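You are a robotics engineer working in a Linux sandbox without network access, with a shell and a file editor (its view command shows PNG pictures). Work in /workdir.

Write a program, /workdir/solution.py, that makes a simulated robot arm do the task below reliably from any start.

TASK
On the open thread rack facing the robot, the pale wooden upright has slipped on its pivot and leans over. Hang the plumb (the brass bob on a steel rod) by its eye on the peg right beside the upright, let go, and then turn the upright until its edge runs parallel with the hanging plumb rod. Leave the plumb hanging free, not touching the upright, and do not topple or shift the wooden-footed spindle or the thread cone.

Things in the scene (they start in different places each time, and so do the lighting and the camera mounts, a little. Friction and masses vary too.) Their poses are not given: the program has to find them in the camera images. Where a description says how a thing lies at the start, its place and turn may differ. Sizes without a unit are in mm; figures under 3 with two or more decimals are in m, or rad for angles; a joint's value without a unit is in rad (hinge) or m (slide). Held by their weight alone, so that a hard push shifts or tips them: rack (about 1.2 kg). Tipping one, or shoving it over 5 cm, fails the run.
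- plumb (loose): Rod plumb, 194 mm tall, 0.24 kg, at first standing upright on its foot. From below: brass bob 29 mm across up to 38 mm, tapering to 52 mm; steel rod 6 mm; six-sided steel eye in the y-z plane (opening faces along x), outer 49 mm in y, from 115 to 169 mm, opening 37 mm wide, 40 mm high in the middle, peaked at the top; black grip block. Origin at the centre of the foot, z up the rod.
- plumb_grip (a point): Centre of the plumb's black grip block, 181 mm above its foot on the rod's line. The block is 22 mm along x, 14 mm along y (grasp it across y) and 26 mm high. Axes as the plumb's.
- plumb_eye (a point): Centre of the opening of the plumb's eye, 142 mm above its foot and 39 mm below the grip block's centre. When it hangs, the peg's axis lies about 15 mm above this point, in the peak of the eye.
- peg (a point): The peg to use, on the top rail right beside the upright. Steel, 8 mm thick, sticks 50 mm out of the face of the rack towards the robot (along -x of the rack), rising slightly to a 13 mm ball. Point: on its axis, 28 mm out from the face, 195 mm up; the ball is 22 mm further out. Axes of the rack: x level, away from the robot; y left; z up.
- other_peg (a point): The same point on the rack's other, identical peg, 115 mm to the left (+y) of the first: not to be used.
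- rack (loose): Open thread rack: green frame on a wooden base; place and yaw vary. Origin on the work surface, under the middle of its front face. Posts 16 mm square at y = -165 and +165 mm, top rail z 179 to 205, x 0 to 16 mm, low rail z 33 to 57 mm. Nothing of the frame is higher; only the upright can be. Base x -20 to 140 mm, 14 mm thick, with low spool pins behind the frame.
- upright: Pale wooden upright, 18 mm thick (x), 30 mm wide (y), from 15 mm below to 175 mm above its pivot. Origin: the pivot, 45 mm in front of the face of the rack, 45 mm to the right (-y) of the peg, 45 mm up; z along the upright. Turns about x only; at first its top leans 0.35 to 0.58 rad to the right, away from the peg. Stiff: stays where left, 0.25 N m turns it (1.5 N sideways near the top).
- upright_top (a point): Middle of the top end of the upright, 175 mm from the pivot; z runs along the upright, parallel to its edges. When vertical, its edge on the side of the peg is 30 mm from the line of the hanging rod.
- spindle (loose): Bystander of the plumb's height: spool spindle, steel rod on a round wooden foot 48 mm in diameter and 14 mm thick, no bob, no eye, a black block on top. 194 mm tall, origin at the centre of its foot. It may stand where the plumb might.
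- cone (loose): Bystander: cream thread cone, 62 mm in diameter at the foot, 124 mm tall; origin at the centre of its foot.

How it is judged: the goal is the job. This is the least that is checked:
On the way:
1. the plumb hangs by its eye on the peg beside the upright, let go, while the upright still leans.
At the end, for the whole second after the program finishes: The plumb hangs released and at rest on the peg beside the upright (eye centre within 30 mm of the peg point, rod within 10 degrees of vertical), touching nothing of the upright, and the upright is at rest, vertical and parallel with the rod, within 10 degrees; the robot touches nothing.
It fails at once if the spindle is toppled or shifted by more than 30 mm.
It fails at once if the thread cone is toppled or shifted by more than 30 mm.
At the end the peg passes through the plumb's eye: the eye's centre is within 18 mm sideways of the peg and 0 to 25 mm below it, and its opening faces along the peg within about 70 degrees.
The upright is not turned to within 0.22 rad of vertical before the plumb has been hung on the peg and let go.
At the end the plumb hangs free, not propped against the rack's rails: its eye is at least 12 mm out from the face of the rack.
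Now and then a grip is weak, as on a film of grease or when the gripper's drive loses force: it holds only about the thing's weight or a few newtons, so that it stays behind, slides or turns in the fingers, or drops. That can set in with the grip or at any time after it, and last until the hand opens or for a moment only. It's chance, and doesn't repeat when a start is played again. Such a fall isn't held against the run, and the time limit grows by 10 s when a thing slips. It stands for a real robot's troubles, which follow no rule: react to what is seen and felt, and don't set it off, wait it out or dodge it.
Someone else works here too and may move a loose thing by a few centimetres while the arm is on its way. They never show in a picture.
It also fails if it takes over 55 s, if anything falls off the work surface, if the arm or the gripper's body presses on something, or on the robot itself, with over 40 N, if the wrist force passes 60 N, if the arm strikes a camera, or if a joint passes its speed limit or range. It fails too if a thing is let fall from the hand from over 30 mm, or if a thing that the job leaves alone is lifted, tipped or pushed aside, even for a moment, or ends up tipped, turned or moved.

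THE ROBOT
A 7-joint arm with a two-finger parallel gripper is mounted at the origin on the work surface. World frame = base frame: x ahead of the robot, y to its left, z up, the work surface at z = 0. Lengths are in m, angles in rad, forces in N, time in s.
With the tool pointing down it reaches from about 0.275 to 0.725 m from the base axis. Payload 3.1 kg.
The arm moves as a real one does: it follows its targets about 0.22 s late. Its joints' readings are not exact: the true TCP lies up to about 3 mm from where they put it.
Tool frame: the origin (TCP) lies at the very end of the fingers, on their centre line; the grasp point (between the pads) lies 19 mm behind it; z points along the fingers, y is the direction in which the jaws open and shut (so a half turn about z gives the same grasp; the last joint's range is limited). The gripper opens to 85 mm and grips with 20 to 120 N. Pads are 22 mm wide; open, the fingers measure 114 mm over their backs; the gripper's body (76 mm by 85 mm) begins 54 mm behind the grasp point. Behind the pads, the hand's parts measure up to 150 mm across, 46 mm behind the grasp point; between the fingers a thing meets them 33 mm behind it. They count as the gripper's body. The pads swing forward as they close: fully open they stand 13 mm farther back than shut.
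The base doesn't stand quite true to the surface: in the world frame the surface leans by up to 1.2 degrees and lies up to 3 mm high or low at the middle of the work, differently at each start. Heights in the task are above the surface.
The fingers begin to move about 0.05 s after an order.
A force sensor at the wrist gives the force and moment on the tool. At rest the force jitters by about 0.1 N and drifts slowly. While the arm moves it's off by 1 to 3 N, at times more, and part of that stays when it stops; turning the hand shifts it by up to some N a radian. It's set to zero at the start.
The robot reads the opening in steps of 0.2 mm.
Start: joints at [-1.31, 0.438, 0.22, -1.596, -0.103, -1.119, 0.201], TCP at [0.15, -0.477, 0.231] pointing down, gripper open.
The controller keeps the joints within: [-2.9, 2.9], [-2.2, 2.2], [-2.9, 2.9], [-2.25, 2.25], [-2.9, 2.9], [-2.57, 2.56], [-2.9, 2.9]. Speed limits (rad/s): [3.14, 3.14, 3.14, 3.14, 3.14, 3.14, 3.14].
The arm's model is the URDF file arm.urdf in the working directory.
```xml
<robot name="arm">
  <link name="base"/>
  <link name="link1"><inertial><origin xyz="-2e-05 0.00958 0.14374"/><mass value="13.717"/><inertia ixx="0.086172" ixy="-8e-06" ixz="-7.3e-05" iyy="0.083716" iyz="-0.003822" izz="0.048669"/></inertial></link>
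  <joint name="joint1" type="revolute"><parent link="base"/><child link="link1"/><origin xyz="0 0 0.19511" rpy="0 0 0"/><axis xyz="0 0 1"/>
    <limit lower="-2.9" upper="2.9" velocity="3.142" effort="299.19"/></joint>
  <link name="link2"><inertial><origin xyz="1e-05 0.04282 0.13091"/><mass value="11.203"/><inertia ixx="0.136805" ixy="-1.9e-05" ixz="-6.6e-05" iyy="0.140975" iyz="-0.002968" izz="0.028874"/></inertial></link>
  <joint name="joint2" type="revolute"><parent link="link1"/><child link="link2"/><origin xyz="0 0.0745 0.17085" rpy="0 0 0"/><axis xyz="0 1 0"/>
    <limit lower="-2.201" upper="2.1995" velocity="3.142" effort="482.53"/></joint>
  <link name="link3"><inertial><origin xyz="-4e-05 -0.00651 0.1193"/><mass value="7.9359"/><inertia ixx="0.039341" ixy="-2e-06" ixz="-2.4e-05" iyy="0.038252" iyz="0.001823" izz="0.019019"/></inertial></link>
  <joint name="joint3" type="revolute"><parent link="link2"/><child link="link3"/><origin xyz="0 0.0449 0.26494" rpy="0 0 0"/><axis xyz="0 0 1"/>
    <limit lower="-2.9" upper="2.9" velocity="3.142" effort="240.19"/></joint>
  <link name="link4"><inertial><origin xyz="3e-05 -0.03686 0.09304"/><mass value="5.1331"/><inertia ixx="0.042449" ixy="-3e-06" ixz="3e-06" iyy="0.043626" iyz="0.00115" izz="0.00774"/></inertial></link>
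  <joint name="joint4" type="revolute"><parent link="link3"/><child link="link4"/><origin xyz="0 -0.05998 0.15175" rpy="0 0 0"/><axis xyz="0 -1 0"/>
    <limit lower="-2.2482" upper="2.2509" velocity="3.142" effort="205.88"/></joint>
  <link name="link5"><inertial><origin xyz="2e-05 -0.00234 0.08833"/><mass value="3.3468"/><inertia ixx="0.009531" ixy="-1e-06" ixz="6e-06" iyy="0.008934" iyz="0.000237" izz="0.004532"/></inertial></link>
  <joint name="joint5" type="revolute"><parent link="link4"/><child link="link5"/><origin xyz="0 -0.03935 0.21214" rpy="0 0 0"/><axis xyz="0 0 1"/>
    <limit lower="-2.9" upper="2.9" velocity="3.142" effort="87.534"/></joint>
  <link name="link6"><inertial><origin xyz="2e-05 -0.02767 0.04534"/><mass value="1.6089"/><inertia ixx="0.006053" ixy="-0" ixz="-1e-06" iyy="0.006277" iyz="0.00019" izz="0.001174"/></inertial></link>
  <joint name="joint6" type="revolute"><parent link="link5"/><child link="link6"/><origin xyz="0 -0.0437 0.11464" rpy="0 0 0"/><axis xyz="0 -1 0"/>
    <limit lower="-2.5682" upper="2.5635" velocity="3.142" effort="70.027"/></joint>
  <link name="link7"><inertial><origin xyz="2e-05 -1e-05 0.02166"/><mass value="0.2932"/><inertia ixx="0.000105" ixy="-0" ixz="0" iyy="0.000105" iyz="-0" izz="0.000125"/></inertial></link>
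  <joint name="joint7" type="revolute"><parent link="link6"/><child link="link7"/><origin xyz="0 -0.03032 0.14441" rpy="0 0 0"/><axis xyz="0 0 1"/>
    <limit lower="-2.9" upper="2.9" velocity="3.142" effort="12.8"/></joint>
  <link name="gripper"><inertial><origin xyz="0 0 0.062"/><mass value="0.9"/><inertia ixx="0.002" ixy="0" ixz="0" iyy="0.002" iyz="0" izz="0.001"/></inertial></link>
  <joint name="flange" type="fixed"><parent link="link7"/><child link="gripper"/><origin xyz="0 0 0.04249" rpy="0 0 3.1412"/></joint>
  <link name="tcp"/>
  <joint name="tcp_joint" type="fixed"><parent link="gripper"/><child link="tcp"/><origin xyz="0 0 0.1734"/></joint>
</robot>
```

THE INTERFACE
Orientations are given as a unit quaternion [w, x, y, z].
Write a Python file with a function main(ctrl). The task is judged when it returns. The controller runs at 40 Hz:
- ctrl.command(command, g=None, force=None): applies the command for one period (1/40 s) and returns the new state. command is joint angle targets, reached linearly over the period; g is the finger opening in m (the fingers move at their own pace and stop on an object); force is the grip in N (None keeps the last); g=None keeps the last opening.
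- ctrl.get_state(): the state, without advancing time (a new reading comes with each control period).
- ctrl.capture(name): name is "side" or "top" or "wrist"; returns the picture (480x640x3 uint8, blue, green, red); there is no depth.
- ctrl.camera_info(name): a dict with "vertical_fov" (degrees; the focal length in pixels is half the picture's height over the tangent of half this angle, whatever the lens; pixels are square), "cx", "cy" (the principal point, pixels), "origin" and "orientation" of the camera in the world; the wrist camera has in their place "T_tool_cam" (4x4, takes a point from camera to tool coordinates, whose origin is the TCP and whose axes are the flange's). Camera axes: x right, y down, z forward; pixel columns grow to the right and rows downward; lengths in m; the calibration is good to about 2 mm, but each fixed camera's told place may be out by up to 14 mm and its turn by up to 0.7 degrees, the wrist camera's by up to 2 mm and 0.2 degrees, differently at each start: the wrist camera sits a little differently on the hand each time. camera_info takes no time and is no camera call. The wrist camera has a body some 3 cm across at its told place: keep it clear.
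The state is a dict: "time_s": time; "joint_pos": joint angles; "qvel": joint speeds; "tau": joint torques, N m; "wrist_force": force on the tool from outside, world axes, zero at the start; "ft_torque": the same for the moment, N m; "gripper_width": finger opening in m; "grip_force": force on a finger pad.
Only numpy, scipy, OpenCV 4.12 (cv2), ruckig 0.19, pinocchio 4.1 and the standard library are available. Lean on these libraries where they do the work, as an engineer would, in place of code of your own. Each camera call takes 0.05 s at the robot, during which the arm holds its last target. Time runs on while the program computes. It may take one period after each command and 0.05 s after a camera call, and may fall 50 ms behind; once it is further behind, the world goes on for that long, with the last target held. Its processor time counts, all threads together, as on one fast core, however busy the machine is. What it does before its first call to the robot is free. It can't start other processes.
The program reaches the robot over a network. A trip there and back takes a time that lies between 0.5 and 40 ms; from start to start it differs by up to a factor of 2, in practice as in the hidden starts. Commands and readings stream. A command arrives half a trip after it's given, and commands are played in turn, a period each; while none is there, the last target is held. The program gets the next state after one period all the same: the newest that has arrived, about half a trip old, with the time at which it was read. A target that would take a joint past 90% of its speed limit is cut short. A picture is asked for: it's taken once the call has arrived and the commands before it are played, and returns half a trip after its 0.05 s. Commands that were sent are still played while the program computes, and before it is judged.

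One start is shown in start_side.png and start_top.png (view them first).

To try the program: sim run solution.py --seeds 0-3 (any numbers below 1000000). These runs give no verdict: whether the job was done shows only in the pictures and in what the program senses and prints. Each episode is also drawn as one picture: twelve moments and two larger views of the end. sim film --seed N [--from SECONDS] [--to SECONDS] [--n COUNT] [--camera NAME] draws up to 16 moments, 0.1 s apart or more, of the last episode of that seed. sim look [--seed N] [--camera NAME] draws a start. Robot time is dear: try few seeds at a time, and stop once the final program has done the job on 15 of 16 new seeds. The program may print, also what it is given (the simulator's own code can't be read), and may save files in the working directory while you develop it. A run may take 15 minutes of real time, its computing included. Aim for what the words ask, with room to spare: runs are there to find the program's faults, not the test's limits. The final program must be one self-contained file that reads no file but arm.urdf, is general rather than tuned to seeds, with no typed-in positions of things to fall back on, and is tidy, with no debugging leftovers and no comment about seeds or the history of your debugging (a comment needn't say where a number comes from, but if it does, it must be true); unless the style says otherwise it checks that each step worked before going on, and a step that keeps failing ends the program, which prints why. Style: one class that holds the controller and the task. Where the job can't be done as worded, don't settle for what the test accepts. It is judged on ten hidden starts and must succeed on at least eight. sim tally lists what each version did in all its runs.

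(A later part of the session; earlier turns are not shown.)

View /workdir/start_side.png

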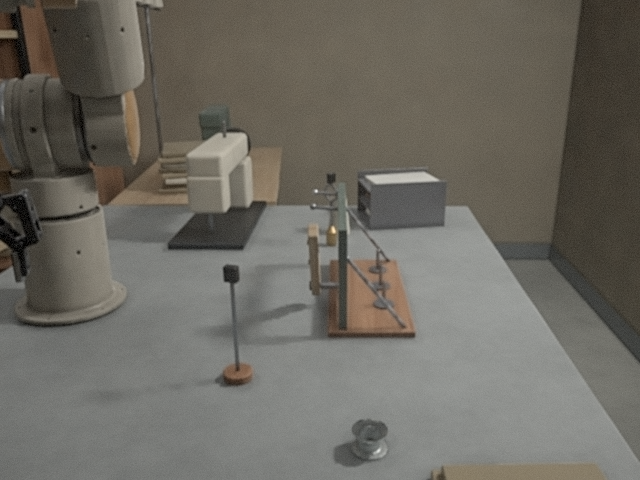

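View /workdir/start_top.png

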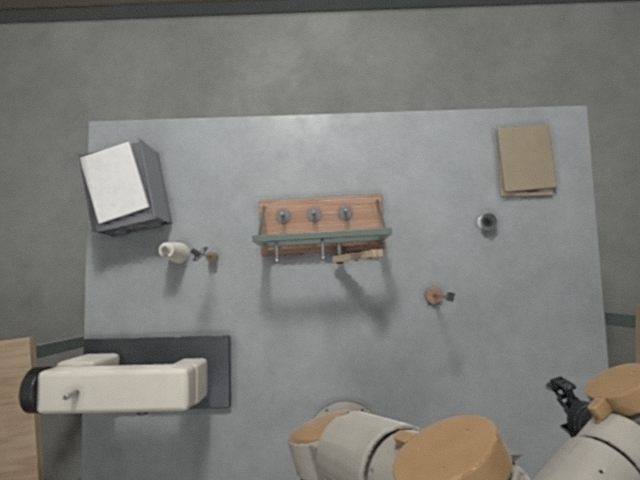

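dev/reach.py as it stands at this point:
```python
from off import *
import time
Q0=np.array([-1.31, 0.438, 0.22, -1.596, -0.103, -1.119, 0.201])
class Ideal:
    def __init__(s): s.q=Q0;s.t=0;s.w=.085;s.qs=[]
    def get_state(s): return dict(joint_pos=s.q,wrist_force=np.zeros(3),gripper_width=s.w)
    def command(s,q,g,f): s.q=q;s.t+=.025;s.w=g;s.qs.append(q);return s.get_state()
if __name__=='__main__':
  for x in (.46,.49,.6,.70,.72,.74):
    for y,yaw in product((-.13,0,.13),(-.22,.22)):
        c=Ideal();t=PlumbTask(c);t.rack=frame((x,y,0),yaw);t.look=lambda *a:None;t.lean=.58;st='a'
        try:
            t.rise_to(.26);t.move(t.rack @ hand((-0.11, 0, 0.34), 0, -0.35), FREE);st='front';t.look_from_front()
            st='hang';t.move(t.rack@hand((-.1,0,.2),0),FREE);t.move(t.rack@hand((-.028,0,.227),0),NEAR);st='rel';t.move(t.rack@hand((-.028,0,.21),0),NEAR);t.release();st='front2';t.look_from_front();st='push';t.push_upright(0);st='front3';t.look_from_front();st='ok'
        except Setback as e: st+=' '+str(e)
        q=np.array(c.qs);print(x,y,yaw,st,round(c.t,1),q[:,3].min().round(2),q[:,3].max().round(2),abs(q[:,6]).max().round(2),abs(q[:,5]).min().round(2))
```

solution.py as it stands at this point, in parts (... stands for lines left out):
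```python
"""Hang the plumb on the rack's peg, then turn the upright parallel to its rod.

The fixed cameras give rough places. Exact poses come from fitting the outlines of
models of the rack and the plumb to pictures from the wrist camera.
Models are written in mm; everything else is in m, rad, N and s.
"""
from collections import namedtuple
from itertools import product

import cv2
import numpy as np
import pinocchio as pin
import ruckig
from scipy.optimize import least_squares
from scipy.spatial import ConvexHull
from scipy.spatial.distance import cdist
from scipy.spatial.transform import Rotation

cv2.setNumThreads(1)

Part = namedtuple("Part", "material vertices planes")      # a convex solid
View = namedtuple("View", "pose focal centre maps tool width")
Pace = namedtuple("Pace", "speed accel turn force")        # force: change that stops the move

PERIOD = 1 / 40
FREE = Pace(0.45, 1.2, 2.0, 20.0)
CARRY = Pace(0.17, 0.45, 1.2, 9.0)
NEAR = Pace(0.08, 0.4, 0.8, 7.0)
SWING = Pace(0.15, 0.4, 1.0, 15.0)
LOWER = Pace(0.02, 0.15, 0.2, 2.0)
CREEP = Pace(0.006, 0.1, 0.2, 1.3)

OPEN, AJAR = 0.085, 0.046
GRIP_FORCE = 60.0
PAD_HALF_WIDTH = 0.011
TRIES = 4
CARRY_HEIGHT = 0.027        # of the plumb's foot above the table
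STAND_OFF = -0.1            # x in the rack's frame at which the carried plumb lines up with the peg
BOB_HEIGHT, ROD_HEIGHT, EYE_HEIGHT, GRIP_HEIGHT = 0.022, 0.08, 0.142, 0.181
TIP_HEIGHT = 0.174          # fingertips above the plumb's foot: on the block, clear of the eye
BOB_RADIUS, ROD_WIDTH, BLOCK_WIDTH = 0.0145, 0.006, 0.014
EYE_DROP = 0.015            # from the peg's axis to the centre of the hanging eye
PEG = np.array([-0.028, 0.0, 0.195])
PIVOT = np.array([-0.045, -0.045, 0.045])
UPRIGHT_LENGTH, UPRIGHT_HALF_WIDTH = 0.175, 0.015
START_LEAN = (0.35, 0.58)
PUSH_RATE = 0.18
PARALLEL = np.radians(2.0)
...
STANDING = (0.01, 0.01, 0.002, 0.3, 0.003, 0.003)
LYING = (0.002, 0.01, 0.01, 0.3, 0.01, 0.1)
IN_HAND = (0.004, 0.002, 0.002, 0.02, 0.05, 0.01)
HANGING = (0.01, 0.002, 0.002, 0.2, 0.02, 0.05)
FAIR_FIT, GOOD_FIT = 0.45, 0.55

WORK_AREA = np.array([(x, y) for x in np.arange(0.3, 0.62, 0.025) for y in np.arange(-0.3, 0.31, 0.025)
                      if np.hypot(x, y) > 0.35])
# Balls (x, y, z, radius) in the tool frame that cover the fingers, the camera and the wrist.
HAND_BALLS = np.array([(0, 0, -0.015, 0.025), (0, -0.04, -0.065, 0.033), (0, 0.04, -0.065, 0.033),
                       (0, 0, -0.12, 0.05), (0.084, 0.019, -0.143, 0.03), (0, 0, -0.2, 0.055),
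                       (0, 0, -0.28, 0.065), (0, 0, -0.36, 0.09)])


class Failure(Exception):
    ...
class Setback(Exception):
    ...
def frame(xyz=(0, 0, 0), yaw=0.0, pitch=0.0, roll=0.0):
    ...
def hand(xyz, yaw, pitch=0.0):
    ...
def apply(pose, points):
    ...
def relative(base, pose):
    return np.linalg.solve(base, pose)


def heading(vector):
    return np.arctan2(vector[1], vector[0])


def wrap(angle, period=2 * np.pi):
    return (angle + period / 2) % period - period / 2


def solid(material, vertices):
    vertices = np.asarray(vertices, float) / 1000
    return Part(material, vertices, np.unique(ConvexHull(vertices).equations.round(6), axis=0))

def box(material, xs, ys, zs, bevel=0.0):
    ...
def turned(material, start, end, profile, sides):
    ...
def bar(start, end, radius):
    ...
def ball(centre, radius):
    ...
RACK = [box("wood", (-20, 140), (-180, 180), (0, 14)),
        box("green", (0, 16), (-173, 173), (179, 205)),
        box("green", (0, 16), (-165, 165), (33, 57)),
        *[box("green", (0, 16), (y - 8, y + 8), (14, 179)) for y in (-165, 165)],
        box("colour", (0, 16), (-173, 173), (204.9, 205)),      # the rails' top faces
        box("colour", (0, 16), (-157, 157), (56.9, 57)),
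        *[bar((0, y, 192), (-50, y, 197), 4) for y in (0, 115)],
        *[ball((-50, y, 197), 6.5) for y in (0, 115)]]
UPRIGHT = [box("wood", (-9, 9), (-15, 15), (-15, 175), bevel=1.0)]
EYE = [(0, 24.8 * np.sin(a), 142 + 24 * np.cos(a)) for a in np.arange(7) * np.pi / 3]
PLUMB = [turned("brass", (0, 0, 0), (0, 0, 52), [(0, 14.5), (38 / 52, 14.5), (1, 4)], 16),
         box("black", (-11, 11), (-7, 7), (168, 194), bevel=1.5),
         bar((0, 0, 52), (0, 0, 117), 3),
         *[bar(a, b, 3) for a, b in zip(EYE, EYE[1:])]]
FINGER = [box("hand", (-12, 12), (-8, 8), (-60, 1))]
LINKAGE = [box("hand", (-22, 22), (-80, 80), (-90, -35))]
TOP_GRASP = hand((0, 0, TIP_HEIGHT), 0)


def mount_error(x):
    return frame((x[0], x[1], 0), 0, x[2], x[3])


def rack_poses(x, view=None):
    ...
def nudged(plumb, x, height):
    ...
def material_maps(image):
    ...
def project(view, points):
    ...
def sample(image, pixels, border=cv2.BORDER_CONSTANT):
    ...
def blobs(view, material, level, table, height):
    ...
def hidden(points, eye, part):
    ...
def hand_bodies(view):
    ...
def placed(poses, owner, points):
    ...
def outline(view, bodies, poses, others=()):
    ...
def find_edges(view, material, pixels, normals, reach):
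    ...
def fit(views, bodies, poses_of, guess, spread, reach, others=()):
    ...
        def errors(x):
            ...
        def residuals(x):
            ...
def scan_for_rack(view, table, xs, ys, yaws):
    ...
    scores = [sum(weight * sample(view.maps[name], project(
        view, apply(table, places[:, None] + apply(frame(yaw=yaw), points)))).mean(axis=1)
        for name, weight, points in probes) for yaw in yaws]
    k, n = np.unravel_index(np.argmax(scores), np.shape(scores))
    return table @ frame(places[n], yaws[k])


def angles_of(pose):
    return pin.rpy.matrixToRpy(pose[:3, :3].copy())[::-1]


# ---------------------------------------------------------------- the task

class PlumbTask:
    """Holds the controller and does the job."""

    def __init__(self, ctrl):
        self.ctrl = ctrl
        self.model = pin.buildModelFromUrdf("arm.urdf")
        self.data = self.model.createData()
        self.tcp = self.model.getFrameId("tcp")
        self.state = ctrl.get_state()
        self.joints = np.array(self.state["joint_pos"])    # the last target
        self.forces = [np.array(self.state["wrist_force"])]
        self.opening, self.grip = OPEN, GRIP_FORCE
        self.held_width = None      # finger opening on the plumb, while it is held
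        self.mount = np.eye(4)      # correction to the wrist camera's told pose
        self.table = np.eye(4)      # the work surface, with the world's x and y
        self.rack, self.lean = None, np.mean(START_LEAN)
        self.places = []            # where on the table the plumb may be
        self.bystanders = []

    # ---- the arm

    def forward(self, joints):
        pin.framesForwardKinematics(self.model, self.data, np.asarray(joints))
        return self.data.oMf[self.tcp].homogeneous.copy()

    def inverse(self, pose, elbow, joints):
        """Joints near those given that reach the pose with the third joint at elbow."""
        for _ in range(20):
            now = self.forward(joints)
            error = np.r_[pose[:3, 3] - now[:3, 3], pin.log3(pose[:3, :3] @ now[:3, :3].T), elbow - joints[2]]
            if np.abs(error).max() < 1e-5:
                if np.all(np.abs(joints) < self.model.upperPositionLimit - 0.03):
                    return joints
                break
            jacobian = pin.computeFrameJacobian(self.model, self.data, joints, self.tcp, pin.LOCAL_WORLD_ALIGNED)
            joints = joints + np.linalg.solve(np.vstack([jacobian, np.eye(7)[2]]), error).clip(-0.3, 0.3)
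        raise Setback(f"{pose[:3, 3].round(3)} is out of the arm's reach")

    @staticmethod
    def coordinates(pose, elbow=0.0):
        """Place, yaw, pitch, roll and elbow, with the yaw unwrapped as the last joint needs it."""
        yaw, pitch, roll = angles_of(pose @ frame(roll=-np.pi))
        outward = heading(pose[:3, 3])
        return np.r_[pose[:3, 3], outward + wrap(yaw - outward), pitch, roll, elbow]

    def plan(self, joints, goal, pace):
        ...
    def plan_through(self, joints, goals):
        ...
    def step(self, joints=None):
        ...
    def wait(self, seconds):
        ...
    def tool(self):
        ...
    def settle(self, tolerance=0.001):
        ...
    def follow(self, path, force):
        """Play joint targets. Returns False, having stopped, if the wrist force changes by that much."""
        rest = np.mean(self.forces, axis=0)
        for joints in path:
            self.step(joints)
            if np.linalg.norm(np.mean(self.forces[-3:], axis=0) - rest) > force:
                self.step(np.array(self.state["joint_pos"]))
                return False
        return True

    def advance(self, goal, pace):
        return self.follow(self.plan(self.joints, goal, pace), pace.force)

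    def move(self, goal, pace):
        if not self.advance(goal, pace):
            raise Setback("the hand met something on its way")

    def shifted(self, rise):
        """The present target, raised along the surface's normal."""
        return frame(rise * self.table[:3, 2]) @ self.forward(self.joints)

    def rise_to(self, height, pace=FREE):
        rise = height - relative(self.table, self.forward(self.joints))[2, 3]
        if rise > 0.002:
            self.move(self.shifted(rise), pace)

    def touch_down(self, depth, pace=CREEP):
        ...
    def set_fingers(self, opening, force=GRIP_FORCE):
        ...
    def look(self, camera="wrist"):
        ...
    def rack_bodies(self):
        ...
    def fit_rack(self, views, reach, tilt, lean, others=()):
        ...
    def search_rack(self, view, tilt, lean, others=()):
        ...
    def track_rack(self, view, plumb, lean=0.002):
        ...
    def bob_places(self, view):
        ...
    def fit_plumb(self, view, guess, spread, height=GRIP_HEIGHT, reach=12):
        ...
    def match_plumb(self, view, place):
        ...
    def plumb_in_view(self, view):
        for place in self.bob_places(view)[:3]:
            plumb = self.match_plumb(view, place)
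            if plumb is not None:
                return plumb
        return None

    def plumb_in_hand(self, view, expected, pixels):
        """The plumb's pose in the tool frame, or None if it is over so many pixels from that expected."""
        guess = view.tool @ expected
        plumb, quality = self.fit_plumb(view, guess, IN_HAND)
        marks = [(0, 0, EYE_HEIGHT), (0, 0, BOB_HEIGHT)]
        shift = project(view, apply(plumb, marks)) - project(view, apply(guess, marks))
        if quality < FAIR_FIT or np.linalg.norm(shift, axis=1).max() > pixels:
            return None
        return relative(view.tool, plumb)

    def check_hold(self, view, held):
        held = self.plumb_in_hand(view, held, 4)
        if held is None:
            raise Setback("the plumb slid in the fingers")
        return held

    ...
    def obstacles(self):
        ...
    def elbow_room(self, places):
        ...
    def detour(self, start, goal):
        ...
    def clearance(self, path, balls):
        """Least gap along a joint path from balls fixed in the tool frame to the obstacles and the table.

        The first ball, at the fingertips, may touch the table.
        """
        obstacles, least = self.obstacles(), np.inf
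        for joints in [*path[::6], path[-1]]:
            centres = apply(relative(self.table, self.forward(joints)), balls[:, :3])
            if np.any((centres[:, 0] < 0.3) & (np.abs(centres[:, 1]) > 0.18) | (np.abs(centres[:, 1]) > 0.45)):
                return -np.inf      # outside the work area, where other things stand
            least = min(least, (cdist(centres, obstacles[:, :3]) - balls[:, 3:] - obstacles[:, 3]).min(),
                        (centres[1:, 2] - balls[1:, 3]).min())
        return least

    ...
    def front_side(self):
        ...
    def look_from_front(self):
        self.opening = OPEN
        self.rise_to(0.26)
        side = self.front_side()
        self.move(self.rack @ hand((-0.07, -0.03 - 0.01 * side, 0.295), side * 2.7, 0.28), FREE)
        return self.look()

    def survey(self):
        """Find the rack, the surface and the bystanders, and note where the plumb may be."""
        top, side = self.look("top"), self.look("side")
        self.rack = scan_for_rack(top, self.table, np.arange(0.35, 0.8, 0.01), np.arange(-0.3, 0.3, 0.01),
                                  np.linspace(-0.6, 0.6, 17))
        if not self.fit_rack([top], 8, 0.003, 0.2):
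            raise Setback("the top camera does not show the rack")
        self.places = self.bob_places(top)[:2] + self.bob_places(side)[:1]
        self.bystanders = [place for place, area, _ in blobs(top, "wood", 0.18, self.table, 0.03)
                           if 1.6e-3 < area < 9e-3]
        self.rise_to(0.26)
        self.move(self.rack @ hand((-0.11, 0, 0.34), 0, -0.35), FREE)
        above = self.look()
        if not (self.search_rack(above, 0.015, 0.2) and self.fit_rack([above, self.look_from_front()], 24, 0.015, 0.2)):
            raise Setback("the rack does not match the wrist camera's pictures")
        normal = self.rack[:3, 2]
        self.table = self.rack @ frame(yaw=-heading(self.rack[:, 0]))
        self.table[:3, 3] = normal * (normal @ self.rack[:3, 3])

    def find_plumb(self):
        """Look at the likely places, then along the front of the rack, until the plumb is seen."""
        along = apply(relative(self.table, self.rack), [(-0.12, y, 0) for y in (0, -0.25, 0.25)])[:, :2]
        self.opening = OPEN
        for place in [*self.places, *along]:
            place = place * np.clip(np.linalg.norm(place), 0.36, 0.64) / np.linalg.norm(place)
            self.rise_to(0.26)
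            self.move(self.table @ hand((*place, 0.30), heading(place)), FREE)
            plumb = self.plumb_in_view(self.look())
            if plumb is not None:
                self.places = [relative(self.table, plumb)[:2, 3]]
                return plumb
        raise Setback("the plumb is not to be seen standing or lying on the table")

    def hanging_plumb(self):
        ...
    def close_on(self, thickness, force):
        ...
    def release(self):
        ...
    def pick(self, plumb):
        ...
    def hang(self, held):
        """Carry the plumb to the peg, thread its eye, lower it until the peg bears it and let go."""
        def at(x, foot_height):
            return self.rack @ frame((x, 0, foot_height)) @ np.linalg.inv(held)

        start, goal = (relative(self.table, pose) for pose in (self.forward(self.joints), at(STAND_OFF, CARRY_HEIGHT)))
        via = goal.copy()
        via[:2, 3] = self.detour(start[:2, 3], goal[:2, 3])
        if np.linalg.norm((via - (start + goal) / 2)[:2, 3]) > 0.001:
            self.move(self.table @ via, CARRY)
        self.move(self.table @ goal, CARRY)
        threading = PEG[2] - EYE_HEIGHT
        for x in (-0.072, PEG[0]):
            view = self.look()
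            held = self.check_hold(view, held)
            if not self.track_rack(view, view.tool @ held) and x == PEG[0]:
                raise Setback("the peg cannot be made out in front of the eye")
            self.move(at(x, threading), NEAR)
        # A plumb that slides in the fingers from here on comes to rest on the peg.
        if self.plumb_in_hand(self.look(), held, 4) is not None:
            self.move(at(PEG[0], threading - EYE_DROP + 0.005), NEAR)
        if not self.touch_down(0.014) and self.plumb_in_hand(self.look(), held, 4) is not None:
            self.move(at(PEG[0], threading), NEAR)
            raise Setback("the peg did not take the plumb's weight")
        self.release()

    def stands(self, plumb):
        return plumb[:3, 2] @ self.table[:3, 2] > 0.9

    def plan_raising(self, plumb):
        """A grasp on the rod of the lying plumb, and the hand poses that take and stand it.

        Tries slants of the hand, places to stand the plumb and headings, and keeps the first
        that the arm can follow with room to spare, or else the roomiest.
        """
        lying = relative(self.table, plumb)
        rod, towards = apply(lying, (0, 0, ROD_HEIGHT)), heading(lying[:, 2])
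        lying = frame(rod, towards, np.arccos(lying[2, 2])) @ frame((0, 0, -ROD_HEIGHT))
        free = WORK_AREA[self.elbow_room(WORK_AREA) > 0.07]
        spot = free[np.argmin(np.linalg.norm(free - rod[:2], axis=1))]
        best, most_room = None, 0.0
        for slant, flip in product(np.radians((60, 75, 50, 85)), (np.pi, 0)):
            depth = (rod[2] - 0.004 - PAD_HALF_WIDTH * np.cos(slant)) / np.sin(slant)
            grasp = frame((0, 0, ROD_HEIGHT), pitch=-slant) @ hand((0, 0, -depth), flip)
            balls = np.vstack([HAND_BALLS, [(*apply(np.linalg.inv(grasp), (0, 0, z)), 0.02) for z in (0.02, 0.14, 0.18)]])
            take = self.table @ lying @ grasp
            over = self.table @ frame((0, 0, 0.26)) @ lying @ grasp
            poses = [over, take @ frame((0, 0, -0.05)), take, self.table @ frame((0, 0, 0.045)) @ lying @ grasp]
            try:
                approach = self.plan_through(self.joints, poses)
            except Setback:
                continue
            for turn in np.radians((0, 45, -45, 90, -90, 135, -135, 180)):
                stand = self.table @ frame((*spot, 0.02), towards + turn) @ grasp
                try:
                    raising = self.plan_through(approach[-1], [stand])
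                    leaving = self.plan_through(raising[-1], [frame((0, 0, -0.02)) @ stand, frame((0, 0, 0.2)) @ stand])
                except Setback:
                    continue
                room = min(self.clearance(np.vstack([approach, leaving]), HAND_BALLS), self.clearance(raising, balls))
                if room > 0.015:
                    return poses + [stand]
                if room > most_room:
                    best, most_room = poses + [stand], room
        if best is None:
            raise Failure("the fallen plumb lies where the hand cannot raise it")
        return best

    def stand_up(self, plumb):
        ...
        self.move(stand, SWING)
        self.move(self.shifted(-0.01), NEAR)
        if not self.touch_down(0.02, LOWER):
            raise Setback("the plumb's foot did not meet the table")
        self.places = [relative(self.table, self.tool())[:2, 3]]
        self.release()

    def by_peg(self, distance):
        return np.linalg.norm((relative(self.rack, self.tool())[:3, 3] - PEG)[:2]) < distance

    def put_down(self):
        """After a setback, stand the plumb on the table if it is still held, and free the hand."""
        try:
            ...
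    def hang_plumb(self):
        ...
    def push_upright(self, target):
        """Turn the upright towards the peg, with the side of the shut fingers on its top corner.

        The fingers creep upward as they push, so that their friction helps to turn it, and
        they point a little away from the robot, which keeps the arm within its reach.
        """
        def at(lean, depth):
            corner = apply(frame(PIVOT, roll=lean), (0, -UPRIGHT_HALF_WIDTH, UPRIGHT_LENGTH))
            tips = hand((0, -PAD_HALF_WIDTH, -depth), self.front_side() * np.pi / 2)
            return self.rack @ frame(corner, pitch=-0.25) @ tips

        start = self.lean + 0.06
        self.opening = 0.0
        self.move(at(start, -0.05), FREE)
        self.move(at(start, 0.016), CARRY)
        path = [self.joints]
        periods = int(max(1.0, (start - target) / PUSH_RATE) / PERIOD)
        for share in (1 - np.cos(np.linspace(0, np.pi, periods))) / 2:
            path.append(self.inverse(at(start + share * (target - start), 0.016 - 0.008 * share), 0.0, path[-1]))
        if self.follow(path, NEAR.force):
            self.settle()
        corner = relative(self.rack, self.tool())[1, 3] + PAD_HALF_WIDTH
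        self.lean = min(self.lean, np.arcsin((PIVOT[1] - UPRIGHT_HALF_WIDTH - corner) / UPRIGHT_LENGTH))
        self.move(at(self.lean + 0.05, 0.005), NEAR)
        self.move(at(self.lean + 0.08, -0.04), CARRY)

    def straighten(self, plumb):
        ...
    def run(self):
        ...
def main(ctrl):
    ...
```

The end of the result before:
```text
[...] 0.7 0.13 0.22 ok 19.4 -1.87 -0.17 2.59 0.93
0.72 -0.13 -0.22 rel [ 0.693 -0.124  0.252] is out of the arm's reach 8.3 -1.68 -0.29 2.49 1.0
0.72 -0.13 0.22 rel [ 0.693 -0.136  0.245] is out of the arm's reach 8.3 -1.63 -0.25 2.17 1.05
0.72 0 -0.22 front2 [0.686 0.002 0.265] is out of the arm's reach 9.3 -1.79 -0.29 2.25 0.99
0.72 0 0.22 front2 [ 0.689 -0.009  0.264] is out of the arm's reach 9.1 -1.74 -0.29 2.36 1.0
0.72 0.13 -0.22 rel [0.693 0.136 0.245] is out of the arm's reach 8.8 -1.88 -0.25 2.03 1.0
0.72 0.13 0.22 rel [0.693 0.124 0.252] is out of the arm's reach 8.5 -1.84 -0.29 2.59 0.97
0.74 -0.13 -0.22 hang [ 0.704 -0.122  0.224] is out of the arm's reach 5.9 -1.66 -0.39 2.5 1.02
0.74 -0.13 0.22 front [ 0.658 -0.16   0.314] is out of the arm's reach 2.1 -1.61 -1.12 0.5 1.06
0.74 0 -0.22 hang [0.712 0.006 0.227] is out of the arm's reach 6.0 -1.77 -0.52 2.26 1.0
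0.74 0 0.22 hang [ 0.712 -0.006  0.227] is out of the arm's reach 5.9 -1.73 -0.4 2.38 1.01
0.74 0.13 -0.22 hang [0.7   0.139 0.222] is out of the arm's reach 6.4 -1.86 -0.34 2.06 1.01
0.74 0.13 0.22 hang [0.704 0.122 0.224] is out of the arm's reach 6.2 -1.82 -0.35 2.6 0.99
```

```bash
cd /workdir; python3 - <<'E'
s=open('solution.py').read()
def rep(a,b,n=1):
    global s
    assert s.count(a)>=1,a
    s=s.replace(a,b)
rep("TOP_GRASP = hand((0, 0, TIP_HEIGHT), 0)","TOP_GRASP = hand((0, 0, TIP_HEIGHT), 0, -0.15)      # slanted, so that the arm reaches a far peg")
rep("frame(corner, pitch=-0.25) @ tips","frame(corner, pitch=-slant) @ tips")
rep('''        start = self.lean + 0.06
''','''        slant = np.interp(np.linalg.norm(self.rack[:2, 3]), (0.52, 0.7), (0, 0.3))
        start = self.lean + 0.06
''')
rep('''        they point a little away from the robot, which keeps the arm within its reach.''','''        for a far rack they slant away from the robot, which keeps the arm within its reach.''')
rep("hand((-0.07, -0.03 - 0.01 * side, 0.295), side * 2.7, 0.28)","hand((-0.08, -0.03 - 0.01 * side, 0.29), side * 2.7, 0.26)")
rep("self.plumb_in_hand(view, held, 4)","self.plumb_in_hand(view, held)")
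rep("self.plumb_in_hand(self.look(), held, 4)","self.plumb_in_hand(self.look(), held)")
rep("def plumb_in_hand(self, view, expected, pixels):","def plumb_in_hand(self, view, expected, pixels=3.5):")
open('solution.py','w').write(s)
s=open('dev/reach.py').read()
s=s.replace("hand((-.1,0,.2),0)","hand((-.1,0,.2),0,-.15)").replace("hand((-.028,0,.227),0)","hand((-.028,0,.227),0,-.15)").replace("hand((-.028,0,.21),0)","hand((-.028,0,.21),0,-.15)")
open('dev/reach.py','w').write(s)
E
cat > dev/lie.py <<'E'
from reach import *
rng=np.random.default_rng(0);ok=0;n=0;T=[]
for i in range(60):
    c=Ideal();t=PlumbTask(c);t.rack=frame((rng.uniform(.5,.71),rng.uniform(-.1,.1),0),rng.uniform(-.2,.2));sd=rng.choice([-1,1])
    t.bystanders=[np.array([rng.uniform(.38,.5),-sd*rng.uniform(.2,.27)]),np.array([.55,.4])]
    a=np.array([rng.uniform(.38,.5),sd*rng.uniform(.18,.3)]);b=apply(t.rack,(-.1,0,0))[:2];p=a+rng.uniform()*(b-a);yaw=rng.uniform(-np.pi,np.pi)
    pl=frame((*p,.0145),yaw,np.pi/2+.02)@frame((0,0,-.022))
    if t.elbow_room(apply(pl,[(0,0,z) for z in (0,.1,.19)])[:,:2]).min()<0: continue
    t.move(hand((*p,.3),heading(p)),FREE);t0=time.process_time();n+=1
    try:
        P=t.plan_raising(pl);dt=time.process_time()-t0;ok+=1
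        path=t.plan_through(t.joints,P);r='slant %.0f turn %.0f dur %.1f'%(np.degrees(np.arccos(-P[-1][2,2])),np.degrees(wrap(heading(P[-1][:,1])-heading(P[2][:,1]))),len(path)/40)
    except Failure as e: r='FAIL';dt=time.process_time()-t0
    print(p.round(2),'rel az %.0f'%np.degrees(wrap(yaw-heading(p))),'rackx %.2f'%apply(np.linalg.inv(t.rack),apply(pl,(0,0,.08)))[0],r,'%.2fs'%dt)
print(ok,n)
E
cd dev; python3 reach.py | grep -v " ok "; python3 lie.py
```

```text
0.72 -0.13 0.22 front2 [ 0.665 -0.153  0.275] is out of the arm's reach 9.1 -1.63 -0.45 2.17 1.05
0.74 -0.13 -0.22 front2 [ 0.688 -0.132  0.27 ] is out of the arm's reach 9.1 -1.66 -0.47 2.5 1.02
0.74 -0.13 0.22 front2 [ 0.694 -0.146  0.268] is out of the arm's reach 9.1 -1.61 -0.13 2.19 1.06
0.74 0 0.22 front2 [ 0.686 -0.022  0.274] is out of the arm's reach 9.1 -1.73 -0.49 2.38 1.01
0.74 0.13 -0.22 front2 [0.687 0.127 0.27 ] is out of the arm's reach 9.6 -1.86 -0.46 2.06 1.01
0.74 0.13 0.22 front2 [0.692 0.112 0.27 ] is out of the arm's reach 9.3 -1.82 -0.45 2.6 0.99
[ 0.5  -0.14] rel az 172 rackx -0.17 FAIL 0.13s
[ 0.49 -0.19] rel az -51 rackx -0.18 FAIL 0.31s
[ 0.49 -0.08] rel az 77 rackx -0.09 FAIL 0.53s
[0.49 0.13] rel az 125 rackx -0.20 FAIL 0.32s
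[ 0.47 -0.23] rel az 71 rackx -0.19 FAIL 0.41s
[ 0.39 -0.18] rel az 7 rackx -0.10 FAIL 0.13s
[0.53 0.05] rel az -113 rackx -0.16 slant 60 turn 0 dur 6.0 0.02s
[ 0.52 -0.15] rel az -10 rackx -0.10 FAIL 0.10s
[ 0.48 -0.13] rel az 99 rackx -0.17 slant 60 turn 0 dur 6.2 0.02s
[0.54 0.06] rel az 167 rackx -0.16 FAIL 0.16s
[ 0.59 -0.1 ] rel az -74 rackx -0.12 FAIL 0.22s
[0.5  0.03] rel az -178 rackx -0.16 FAIL 0.08s
[ 0.44 -0.15] rel az 130 rackx -0.14 FAIL 0.14s
[ 0.48 -0.12] rel az 140 rackx -0.17 slant 85 turn -45 dur 5.2 0.11s
[0.43 0.28] rel az -81 rackx -0.02 FAIL 0.42s
[0.49 0.18] rel az -76 rackx -0.07 FAIL 0.53s
[ 0.58 -0.09] rel az 139 rackx -0.16 slant 60 turn -90 dur 7.2 0.07s
[0.44 0.08] rel az 18 rackx -0.05 FAIL 0.16s
[ 0.44 -0.  ] rel az 33 rackx -0.05 FAIL 0.24s
[ 0.45 -0.28] rel az 32 rackx -0.07 FAIL 0.19s
[0.49 0.12] rel az 135 rackx -0.23 FAIL 0.15s
[ 0.52 -0.08] rel az -112 rackx -0.13 slant 60 turn -135 dur 8.0 0.06s
[ 0.42 -0.21] rel az 137 rackx -0.25 FAIL 0.12s
[ 0.52 -0.18] rel az 155 rackx -0.21 FAIL 0.13s
[ 0.46 -0.12] rel az -15 rackx -0.03 FAIL 0.17s
[ 0.49 -0.11] rel az -174 rackx -0.18 FAIL 0.08s
[ 0.52 -0.17] rel az 149 rackx -0.21 FAIL 0.22s
[0.46 0.11] rel az -41 rackx -0.12 FAIL 0.31s
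[0.5  0.09] rel az 134 rackx -0.15 slant 75 turn -90 dur 5.3 0.22s
[0.42 0.24] rel az -26 rackx -0.06 FAIL 0.28s
[ 0.41 -0.24] rel az 108 rackx -0.10 FAIL 0.37s
[0.54 0.  ] rel az -125 rackx -0.15 slant 50 turn 45 dur 5.4 0.40s
[ 0.5  -0.16] rel az 133 rackx -0.13 slant 75 turn -45 dur 5.7 0.23s
[ 0.42 -0.26] rel az 15 rackx -0.12 FAIL 0.10s
[ 0.42 -0.24] rel az 4 rackx -0.23 FAIL 0.10s
[ 0.49 -0.03] rel az -114 rackx -0.12 FAIL 0.57s
[0.52 0.  ] rel az 140 rackx -0.15 FAIL 0.13s
[0.51 0.06] rel az 87 rackx -0.13 slant 60 turn -45 dur 6.5 0.04s
[0.48 0.08] rel az 14 rackx -0.08 FAIL 0.09s
[0.56 0.05] rel az 34 rackx -0.11 FAIL 0.19s
[0.4  0.18] rel az 179 rackx -0.19 FAIL 0.03s
[ 0.52 -0.01] rel az -85 rackx -0.10 FAIL 0.45s
[0.45 0.13] rel az 104 rackx -0.11 FAIL 0.42s
[0.48 0.05] rel az -135 rackx -0.18 slant 60 turn 45 dur 6.0 0.03s
[ 0.4  -0.02] rel az 103 rackx -0.10 FAIL 0.36s
[ 0.45 -0.13] rel az 62 rackx -0.09 FAIL 0.48s
[ 0.56 -0.  ] rel az -172 rackx -0.19 FAIL 0.14s
10 47
```

```bash
cd /workdir/dev; cat > lie2.py <<'E'
from reach import *
import collections
def why(t,path,balls):
    ob=t.obstacles();r=dict(area=1,obs=1,table=1)
    for j in [*path[::6],path[-1]]:
        c=apply(t.forward(j),balls[:,:3])
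        if np.any((c[:, 0] < 0.3) & (np.abs(c[:, 1]) > 0.18) | (np.abs(c[:, 1]) > 0.45)): r['area']=-1
        r['obs']=min(r['obs'],(cdist(c, ob[:, :3]) - balls[:, 3:] - ob[:, 3]).min());r['table']=min(r['table'],(c[1:,2]-balls[1:,3]).min())
    return ''.join(k[0] for k,v in r.items() if v<0) or '+'
for p,az in [((.5,-.14),172),((.49,-.19),-51),((.47,-.23),71),((.42,-.24),4),((.49,.12),135),((.49,-.03),-114)]:
    c=Ideal();t=PlumbTask(c);t.rack=frame((.68,0,0));p=np.array(p);yaw=np.radians(az)+heading(p)
    lying=frame((*p,.0145),yaw,np.pi/2+.02)@frame((0,0,-.022));t.move(hand((*p,.3),heading(p)),FREE);print(p,az)
    rod=apply(lying,(0,0,.08))
    for slant, flip in product(np.radians((60, 75, 50, 85)), (np.pi, 0)):
        grasp = frame((0, 0, ROD_HEIGHT), pitch=-slant) @ hand((0, 0, -.005), flip);take=lying@grasp
        poses=[frame((0,0,.26))@take,take@frame((0,0,-.05)),take,frame((0,0,.045))@take]
        try: ap=t.plan_through(t.joints,poses)
        except Setback as e: print('  ',round(np.degrees(slant)),round(flip),e);continue
        out=[]
        for turn in np.radians((0, 45, -45, 90, -90, 135, -135, 180)):
            try: out.append(why(t,t.plan_through(ap[-1],[frame((*rod[:2],.02),yaw+turn)@grasp]),HAND_BALLS))
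            except Setback as e: out.append('ik' if 'reach' in str(e) else 'sing')
        print('  ',round(np.degrees(slant)),round(flip),why(t,ap,HAND_BALLS),out)
E
python3 lie2.py
```

```text
[ 0.5  -0.14] 172
   60 3 [ 0.452 -0.119  0.271] is out of the arm's reach
   60 0 [ 0.453 -0.12   0.272] is out of the arm's reach
   75 3 [ 0.439 -0.113  0.116] is out of the arm's reach
   75 0 [ 0.439 -0.113  0.116] is out of the arm's reach
   50 3 [ 0.462 -0.123  0.277] is out of the arm's reach
   50 0 [ 0.458 -0.122  0.275] is out of the arm's reach
   85 3 + ['ik', 'ik', 'ik', 'ot', 'at', 't', 'at', 'ik']
   85 0 + ['ik', 'ik', 'ik', 'ik', 'a', 'ik', 'ik', 'ik']
[ 0.49 -0.19] -51
   60 3 + ['sing', 'ik', 'o', 'a', 'ik', 'ik', 'ik', 'ik']
   60 0 + ['ik', 'ik', 'o', 'sing', 'ik', 'a', 'ik', 'ik']
   75 3 + ['sing', 'ik', 'o', 'ik', 'ik', 'ik', 'ik', 'ik']
   75 0 + ['ik', 'ik', 'o', 'ik', 'ik', 'sing', 'ik', 'ik']
   50 3 [ 0.506 -0.241  0.27 ] is out of the arm's reach
   50 0 [ 0.503 -0.23   0.276] is out of the arm's reach
   85 3 + ['sing', 'ik', 'ot', 'ik', 'ik', 'ik', 'ik', 'ik']
   85 0 + ['ik', 'ik', 'o', 'ik', 'ik', 'ik', 'ik', 'ik']
[ 0.47 -0.23] 71
   60 3 o ['ao', 'ao', 'sing', 'ik', 'ik', 'ik', 'o', 'ik']
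   60 0 o ['ao', 'ao', 'ik', 'ik', 'ik', 'ik', 'ik', 'sing']
   75 3 + ['a', 'ik', 'a', 'ik', 'ik', 'ik', 'ik', 'ik']
   75 0 o ['ao', 'ik', 'ik', 'ik', 'ik', 'ik', 'ik', 'ik']
   50 3 o ['o', 'ao', 'sing', 'ik', 'ik', 'ik', 'o', 'o']
   50 0 o ['o', 'ao', 'ik', 'ik', 'ik', 'ik', 'sing', 'o']
   85 3 + ['at', 'ik', 'at', 'ik', 'ik', 'ik', 'ik', 'ik']
   85 0 o ['ao', 'ik', 'ik', 'ik', 'ik', 'ik', 'ik', 'ik']
[ 0.42 -0.24] 4
   60 3 [ 0.465 -0.262  0.272] is out of the arm's reach
   60 0 [ 0.468 -0.263  0.27 ] is out of the arm's reach
   75 3 [ 0.466 -0.262  0.272] is out of the arm's reach
   75 0 + ['ik', 'sing', 'ik', 'sing', 'sing', 'ik', 'ik', 'ik']
   50 3 [ 0.463 -0.261  0.274] is out of the arm's reach
   50 0 [ 0.46  -0.259  0.276] is out of the arm's reach
   85 3 [ 0.466 -0.262  0.272] is out of the arm's reach
   85 0 + ['ik', 'ik', 'ik', 'sing', 'ik', 'ik', 'ik', 'ik']
[0.49 0.12] 135
   60 3 [0.436 0.153 0.202] is out of the arm's reach
   60 0 [0.436 0.153 0.202] is out of the arm's reach
   75 3 [0.432 0.155 0.048] is out of the arm's reach
   75 0 [0.432 0.155 0.048] is out of the arm's reach
   50 3 [0.446 0.147 0.271] is out of the arm's reach
   50 0 [0.443 0.148 0.27 ] is out of the arm's reach
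   85 3 + ['ik', 'ik', 'ot', 'ik', 't', 'at', 'ik', 'at']
   85 0 + ['ik', 'ik', 'o', 'ik', 'ik', 'ik', 'ik', 'ik']
[ 0.49 -0.03] -114
   60 3 + ['o', '+', 'ik', 'ik', 'ik', 'ik', '+', '+']
   60 0 + ['o', 'ik', 'ik', 'ik', 'ik', 'ik', 'sing', 'ik']
   75 3 + ['o', '+', 'ik', 'ik', 'ik', 'a', 'o', 'o']
   75 0 + ['o', 'ik', 'ik', 'ik', 'ik', 'ik', 'ik', 'ik']
   50 3 + ['+', '+', 'o', 'ik', 'sing', 'ik', 'sing', 'sing']
   50 0 + ['+', 'ik', 'ik', 'ik', 'o', 'ik', '+', 'sing']
   85 3 + ['ot', 't', 'ik', 'ik', 'ik', 'aot', 'ik', 'aot']
   85 0 + ['o', 'ik', 'ik', 'ik', 'ik', 'ik', 'ik', 'ik']
```

```bash
cd /workdir; python3 - <<'E'
s=open('solution.py').read()
def rep(a,b,n=1):
    global s
    assert s.count(a)>=1,a
    s=s.replace(a,b)
a=s.index("    @staticmethod\n    def coordinates");b=s.index("    def step(")
s=s[:a]+'''    def coordinates(self, pose, elbow, pivot):
        """Place of the pivot, yaw, pitch, roll and elbow; the yaw is unwrapped to suit the last joint."""
        yaw, pitch, roll = angles_of(pose @ frame(roll=-np.pi))
        outward = heading(pose[:3, 3])
        return np.r_[apply(pose, pivot), outward + wrap(yaw - outward), pitch, roll, elbow]

    def way(self, joints, goal, timing, pivot=(0, 0, 0)):
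        """Joint path to the goal on which the pivot, a point in the tool frame, moves straight.

        timing turns the change of coordinates into the shares of the way at which to sample it.
        """
        start = self.coordinates(self.forward(joints), joints[2], pivot)
        change = self.coordinates(goal, 0.0, pivot) - start
        path = [joints]
        for c in start + np.outer(timing(change), change):
            pose = frame(c[:3], *c[3:6]) @ frame(roll=np.pi) @ frame(np.negative(pivot))
            path.append(self.inverse(pose, c[6], path[-1]))
        return np.array(path)

    def plan(self, goal, pace, pivot):
        """Joint targets, one for each period, slowed down where the joints would be too fast."""
        path = self.way(self.joints, goal, lambda change: profile(change, pace), pivot)
        haste = np.abs(np.diff(path, axis=0) / (PERIOD * self.model.velocityLimit)).max() / 0.75
        if haste > 4:
            raise Setback("the move passes a singular pose of the arm")
        ticks = np.linspace(0, len(path) - 1, int(np.ceil((len(path) - 1) * max(haste, 1))) + 1)[1:]
        return np.column_stack([np.interp(ticks, np.arange(len(path)), q) for q in path.T])

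    def rehearse(self, joints, moves):
        """Coarse joint path through (goal, pivot) moves, or None if the arm cannot follow them."""
        path = np.array([joints])
        try:
            for goal, pivot in moves:
                path = np.vstack([path, self.way(path[-1], goal, coarse, pivot)[1:]])
        except Setback:
            return None
        return path if np.abs(np.diff(path, axis=0)).max() < 0.6 else None

'''+s[b:]
rep('''    def advance(self, goal, pace):
        return self.follow(self.plan(self.joints, goal, pace), pace.force)

    def move(self, goal, pace):
        if not self.advance(goal, pace):''','''    def advance(self, goal, pace, pivot=TIP):
        return self.follow(self.plan(goal, pace, pivot), pace.force)

    def move(self, goal, pace, pivot=TIP):
        if not self.advance(goal, pace, pivot):''')
rep("timing, pivot=(0, 0, 0)):","timing, pivot):")
rep("PERIOD = 1 / 40\n","PERIOD = 1 / 40\nTIP = (0, 0, 0)\n")
rep('''def angles_of(pose):
    return pin.rpy.matrixToRpy(pose[:3, :3].copy())[::-1]
''','''# ---------------------------------------------------------------- timing

def extent(change):
    """Distance and angle covered by a change of the tool's coordinates."""
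    return np.linalg.norm(change[:3]) + 1e-6, np.abs(change[3:]).max() + 1e-6


def profile(change, pace):
    """Share of a move done after each period, with limited speed, acceleration and jerk."""
    distance, angle = extent(change)
    accel = min(pace.accel / distance, 2.5 * pace.turn / angle)
    request = ruckig.InputParameter(1)
    request.current_position, request.target_position = [0.0], [1.0]
    request.max_velocity = [min(pace.speed / distance, pace.turn / angle)]
    request.max_acceleration, request.max_jerk = [accel], [10 * accel]
    motion = ruckig.Trajectory(1)
    ruckig.Ruckig(1).calculate(request, motion)
    times = np.linspace(0, motion.duration, int(motion.duration / PERIOD) + 2)[1:]
    return [motion.at_time(t)[0][0] for t in times]


def coarse(change):
    distance, angle = extent(change)
    return np.linspace(0, 1, int(max(distance / 0.05, angle / 0.2)) + 2)[1:]
''')
rep('''def wrap(angle, period=2 * np.pi):
    return (angle + period / 2) % period - period / 2
''','''def angles_of(pose):
    """Yaw, pitch and roll."""
    return pin.rpy.matrixToRpy(pose[:3, :3].copy())[::-1]


def wrap(angle):
    return (angle + np.pi) % (2 * np.pi) - np.pi
''')
rep("for joints in [*path[::6], path[-1]]:","for joints in path:")
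rep("(centres[:, 0] < 0.3) & (np.abs(centres[:, 1]) > 0.18) | (np.abs(centres[:, 1]) > 0.45)","(centres[:, 0] < 0.3) & (centres[:, 1] > 0.18) | (np.abs(centres[:, 1]) > 0.45)")
a=s.index("    def plan_raising(");b=s.index("    def by_peg(")
s=s[:a]+'''    def raisings(self, plumb):
        """Yield the ways the arm can stand the lying plumb up: clearance, grasp and moves."""
        lying = relative(self.table, plumb)
        lying = frame(lying[:3, 3], heading(lying[:, 2]), np.arccos(lying[2, 2]))
        middle = apply(lying, (0, 0, ROD_HEIGHT))[:2]
        spots = WORK_AREA[::3][self.elbow_room(WORK_AREA[::3]) > 0.08]
        spots = spots[np.argsort(np.linalg.norm(spots - middle, axis=1))][:48:6]
        for (height, thickness, slant), flip in product(LYING_GRASPS, (np.pi, 0)):
            depth = (apply(lying, (0, 0, height))[2] - 0.004 - PAD_HALF_WIDTH * np.cos(slant)) / np.sin(slant)
            grasp = frame((0, 0, height), pitch=-slant) @ hand((0, 0, -depth), flip)
            rod = apply(np.linalg.inv(grasp), [(0, 0, z) for z in (BOB_HEIGHT, ROD_HEIGHT, EYE_HEIGHT, GRIP_HEIGHT)])
            balls = np.vstack([HAND_BALLS, np.column_stack([rod, [BOB_RADIUS] * 4])])
            take = self.table @ lying @ grasp
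            reach = [(self.raised(take, 0.22), TIP), (take @ frame((0, 0, -0.05)), TIP), (take, TIP),
                     (self.raised(take, 0.03), TIP)]
            path = self.rehearse(self.joints, reach)
            room = -1 if path is None else self.clearance(path, HAND_BALLS)
            if room < 0:
                continue
            for spot, turn in product(spots, np.radians((90, -90, 120, -120, 60, -60, 150, -150))):
                bob = self.table @ frame((*spot, BOB_HEIGHT + 0.02), heading(spot) + turn)
                flat, stand = (bob @ frame(pitch=p) @ frame((0, 0, -BOB_HEIGHT)) @ grasp for p in (np.pi / 2, 0))
                moves = [(flat, rod[1]), (stand, rod[0])]
                raising = self.rehearse(path[-1], moves)
                if raising is None:
                    continue
                back = self.raised(stand, -0.02) @ frame((0, 0, -0.05))
                leaving = self.rehearse(raising[-1], [(back, TIP), (self.raised(back, 0.26 - height), TIP),
                                                      (self.pose_over(spot), TIP)])
                if leaving is not None:
                    gap = min(room, self.clearance(raising, balls), self.clearance(leaving, HAND_BALLS))
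                    yield gap, thickness, reach + moves

    def stand_up(self, plumb):
        """Take the lying plumb, carry it to where the arm has room, and swing it onto its foot."""
        best = (0.0, None, None)
        for option in islice(self.raisings(plumb), 150):
            best = max(best, option, key=lambda o: o[0])
            if best[0] > 0.012:
                break
        _, thickness, moves = best
        if moves is None:
            raise Failure("the fallen plumb lies where the hand cannot raise it")
        self.opening = thickness + 0.022
        for (goal, pivot), pace in zip(moves[:3], (FREE, FREE, NEAR)):
            self.move(goal, pace, pivot)
        self.settle()
        self.close_on(thickness, 110.0)
        for goal, pivot in moves[3:]:
            self.move(goal, SWING, pivot)
        self.move(self.shifted(-0.01), NEAR)
        if not self.touch_down(0.02, LOWER):
            raise Setback("the plumb's foot did not meet the table")
        self.places = [relative(self.table, self.tool())[:2, 3]]
        self.release()

'''+s[b:]
rep('''    def shifted(self, rise):
        """The present target, raised along the surface's normal."""
        return frame(rise * self.table[:3, 2]) @ self.forward(self.joints)
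''','''    def raised(self, pose, rise):
        return frame(rise * self.table[:3, 2]) @ pose

    def shifted(self, rise):
        """The present target, raised along the surface's normal."""
        return self.raised(self.forward(self.joints), rise)
''')
rep('''            place = place * np.clip(np.linalg.norm(place), 0.36, 0.64) / np.linalg.norm(place)
            self.rise_to(0.26)
            self.move(self.table @ hand((*place, 0.30), heading(place)), FREE)
''','''            self.rise_to(0.26)
            self.move(self.pose_over(place), FREE)
''')
rep('''    def find_plumb(self):''','''    def pose_over(self, place):
        place = place * np.clip(np.linalg.norm(place), 0.36, 0.64) / np.linalg.norm(place)
        return self.table @ hand((*place, 0.30), heading(place))

    def find_plumb(self):''')
rep("from itertools import product","from itertools import islice, product")
rep("# Balls (x, y, z, radius) in","""# Grasps on the lying plumb: distance from its foot, thickness there, angle of the hand to the rod.
LYING_GRASPS = [(height, thickness, np.radians(slant))
                for height, thickness, slants in ((0.184, BLOCK_WIDTH, (70, 88, 55)), (0.095, ROD_WIDTH, (72, 58, 84)))
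                for slant in slants]
# Balls (x, y, z, radius) in""")
open('solution.py','w').write(s)
s=open('dev/lie.py').read()
a=s.index("    try:");b=s.index("    print(p.r")
s=s[:a]+'''    best=(0,None,None);k=0
    for o in islice(t.raisings(pl),150):
        k+=1;best=max(best,o,key=lambda o:o[0])
        if best[0]>.012:break
    dt=time.process_time()-t0
    if best[2] is None: r='FAIL %d'%k
    else:
        ok+=1;t0=c.t
        try:
            for i,(g,pv) in enumerate(best[2]): t.move(g,FREE if i<2 else SWING,pv)
            e=''
        except Setback as ex: e=str(ex)
        r='k %d gap %.3f th %.3f slant %.0f dur %.1f %s'%(k,best[0],best[1],np.degrees(np.arccos(-best[2][-1][0][2,2])),c.t-t0,e)
'''+s[b:]
open('dev/lie.py','w').write(s)
E
cd dev; python3 reach.py | grep -v " ok "; python3 lie.py
```

```text
0.72 -0.13 0.22 front2 [ 0.665 -0.153  0.275] is out of the arm's reach 9.2 -1.63 -0.45 2.17 1.05
0.74 -0.13 -0.22 front2 [ 0.687 -0.132  0.27 ] is out of the arm's reach 9.3 -1.66 -0.47 2.5 1.02
0.74 -0.13 0.22 front2 [ 0.694 -0.146  0.268] is out of the arm's reach 9.3 -1.61 -0.13 2.19 1.06
0.74 0 0.22 front2 [ 0.686 -0.022  0.274] is out of the arm's reach 9.4 -1.73 -0.49 2.38 1.01
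0.74 0.13 -0.22 front2 [0.686 0.127 0.271] is out of the arm's reach 9.9 -1.86 -0.46 2.06 1.01
0.74 0.13 0.22 front2 [0.693 0.113 0.269] is out of the arm's reach 9.6 -1.82 -0.45 2.6 0.99
[ 0.5  -0.14] rel az 172 rackx -0.17 k 17 gap 0.001 th 0.006 slant 84 dur 6.9  0.36s
[ 0.49 -0.19] rel az -51 rackx -0.18 k 14 gap 0.027 th 0.014 slant 88 dur 11.1  0.16s
[ 0.49 -0.08] rel az 77 rackx -0.09 FAIL 0 0.03s
[0.49 0.13] rel az 125 rackx -0.20 k 14 gap 0.027 th 0.014 slant 88 dur 8.0  0.14s
[ 0.47 -0.23] rel az 71 rackx -0.19 k 8 gap 0.017 th 0.006 slant 72 dur 8.2  0.11s
[ 0.39 -0.18] rel az 7 rackx -0.10 FAIL 28 0.55s
[0.53 0.05] rel az -113 rackx -0.16 k 1 gap 0.014 th 0.014 slant 88 dur 9.0  0.01s
[ 0.52 -0.15] rel az -10 rackx -0.10 FAIL 0 0.02s
[ 0.48 -0.13] rel az 99 rackx -0.17 k 59 gap 0.024 th 0.006 slant 72 dur 7.5  0.60s
[0.54 0.06] rel az 167 rackx -0.16 k 7 gap 0.020 th 0.014 slant 88 dur 7.2  0.05s
[ 0.59 -0.1 ] rel az -74 rackx -0.12 k 21 gap 0.011 th 0.014 slant 88 dur 10.4  0.36s
[0.5  0.03] rel az -178 rackx -0.16 k 21 gap 0.001 th 0.006 slant 84 dur 7.4  0.16s
[ 0.44 -0.15] rel az 130 rackx -0.14 FAIL 35 0.38s
[ 0.48 -0.12] rel az 140 rackx -0.17 k 4 gap 0.027 th 0.014 slant 88 dur 7.6  0.02s
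[0.43 0.28] rel az -81 rackx -0.02 FAIL 0 0.03s
[0.49 0.18] rel az -76 rackx -0.07 FAIL 0 0.03s
[ 0.58 -0.09] rel az 139 rackx -0.16 k 8 gap 0.027 th 0.014 slant 70 dur 7.6  0.06s
[0.44 0.08] rel az 18 rackx -0.05 FAIL 2 0.14s
[ 0.44 -0.  ] rel az 33 rackx -0.05 FAIL 0 0.02s
[ 0.45 -0.28] rel az 32 rackx -0.07 FAIL 0 0.02s
[0.49 0.12] rel az 135 rackx -0.23 k 8 gap 0.027 th 0.014 slant 88 dur 7.5  0.05s
[ 0.52 -0.08] rel az -112 rackx -0.13 k 2 gap 0.027 th 0.014 slant 70 dur 7.9  0.02s
[ 0.42 -0.21] rel az 137 rackx -0.25 k 25 gap 0.001 th 0.006 slant 84 dur 7.1  0.33s
[ 0.52 -0.18] rel az 155 rackx -0.21 k 2 gap 0.018 th 0.014 slant 88 dur 8.0  0.01s
[ 0.46 -0.12] rel az -15 rackx -0.03 FAIL 4 0.12s
[ 0.49 -0.11] rel az -174 rackx -0.18 k 15 gap 0.001 th 0.006 slant 84 dur 7.2  0.16s
[ 0.52 -0.17] rel az 149 rackx -0.21 k 12 gap 0.027 th 0.014 slant 88 dur 6.9  0.09s
[0.46 0.11] rel az -41 rackx -0.12 FAIL 0 0.03s
[0.5  0.09] rel az 134 rackx -0.15 k 39 gap 0.001 th 0.014 slant 88 dur 7.4  0.68s
[0.42 0.24] rel az -26 rackx -0.06 FAIL 0 0.02s
[ 0.41 -0.24] rel az 108 rackx -0.10 FAIL 0 0.03s
[0.54 0.  ] rel az -125 rackx -0.15 k 3 gap 0.027 th 0.014 slant 70 dur 7.5  0.02s
[ 0.5  -0.16] rel az 133 rackx -0.13 k 4 gap 0.023 th 0.014 slant 88 dur 6.9  0.03s
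[ 0.42 -0.26] rel az 15 rackx -0.12 FAIL 12 0.43s
[ 0.42 -0.24] rel az 4 rackx -0.23 FAIL 18 0.48s
[ 0.49 -0.03] rel az -114 rackx -0.12 FAIL 4 0.11s
[0.52 0.  ] rel az 140 rackx -0.15 k 5 gap 0.016 th 0.014 slant 88 dur 6.7  0.03s
[0.51 0.06] rel az 87 rackx -0.13 k 1 gap 0.019 th 0.014 slant 70 dur 7.1  0.01s
[0.48 0.08] rel az 14 rackx -0.08 FAIL 0 0.02s
[0.56 0.05] rel az 34 rackx -0.11 FAIL 0 0.02s
[0.4  0.18] rel az 179 rackx -0.19 FAIL 0 0.01s
[ 0.52 -0.01] rel az -85 rackx -0.10 FAIL 50 0.40s
[0.45 0.13] rel az 104 rackx -0.11 k 8 gap 0.016 th 0.014 slant 88 dur 7.6  0.06s
[0.48 0.05] rel az -135 rackx -0.18 k 2 gap 0.020 th 0.014 slant 70 dur 7.6  0.01s
[ 0.4  -0.02] rel az 103 rackx -0.10 k 9 gap 0.009 th 0.014 slant 88 dur 6.9  0.17s
[ 0.45 -0.13] rel az 62 rackx -0.09 FAIL 0 0.03s
[ 0.56 -0.  ] rel az -172 rackx -0.19 k 1 gap 0.023 th 0.014 slant 88 dur 7.6  0.01s
26 47
```

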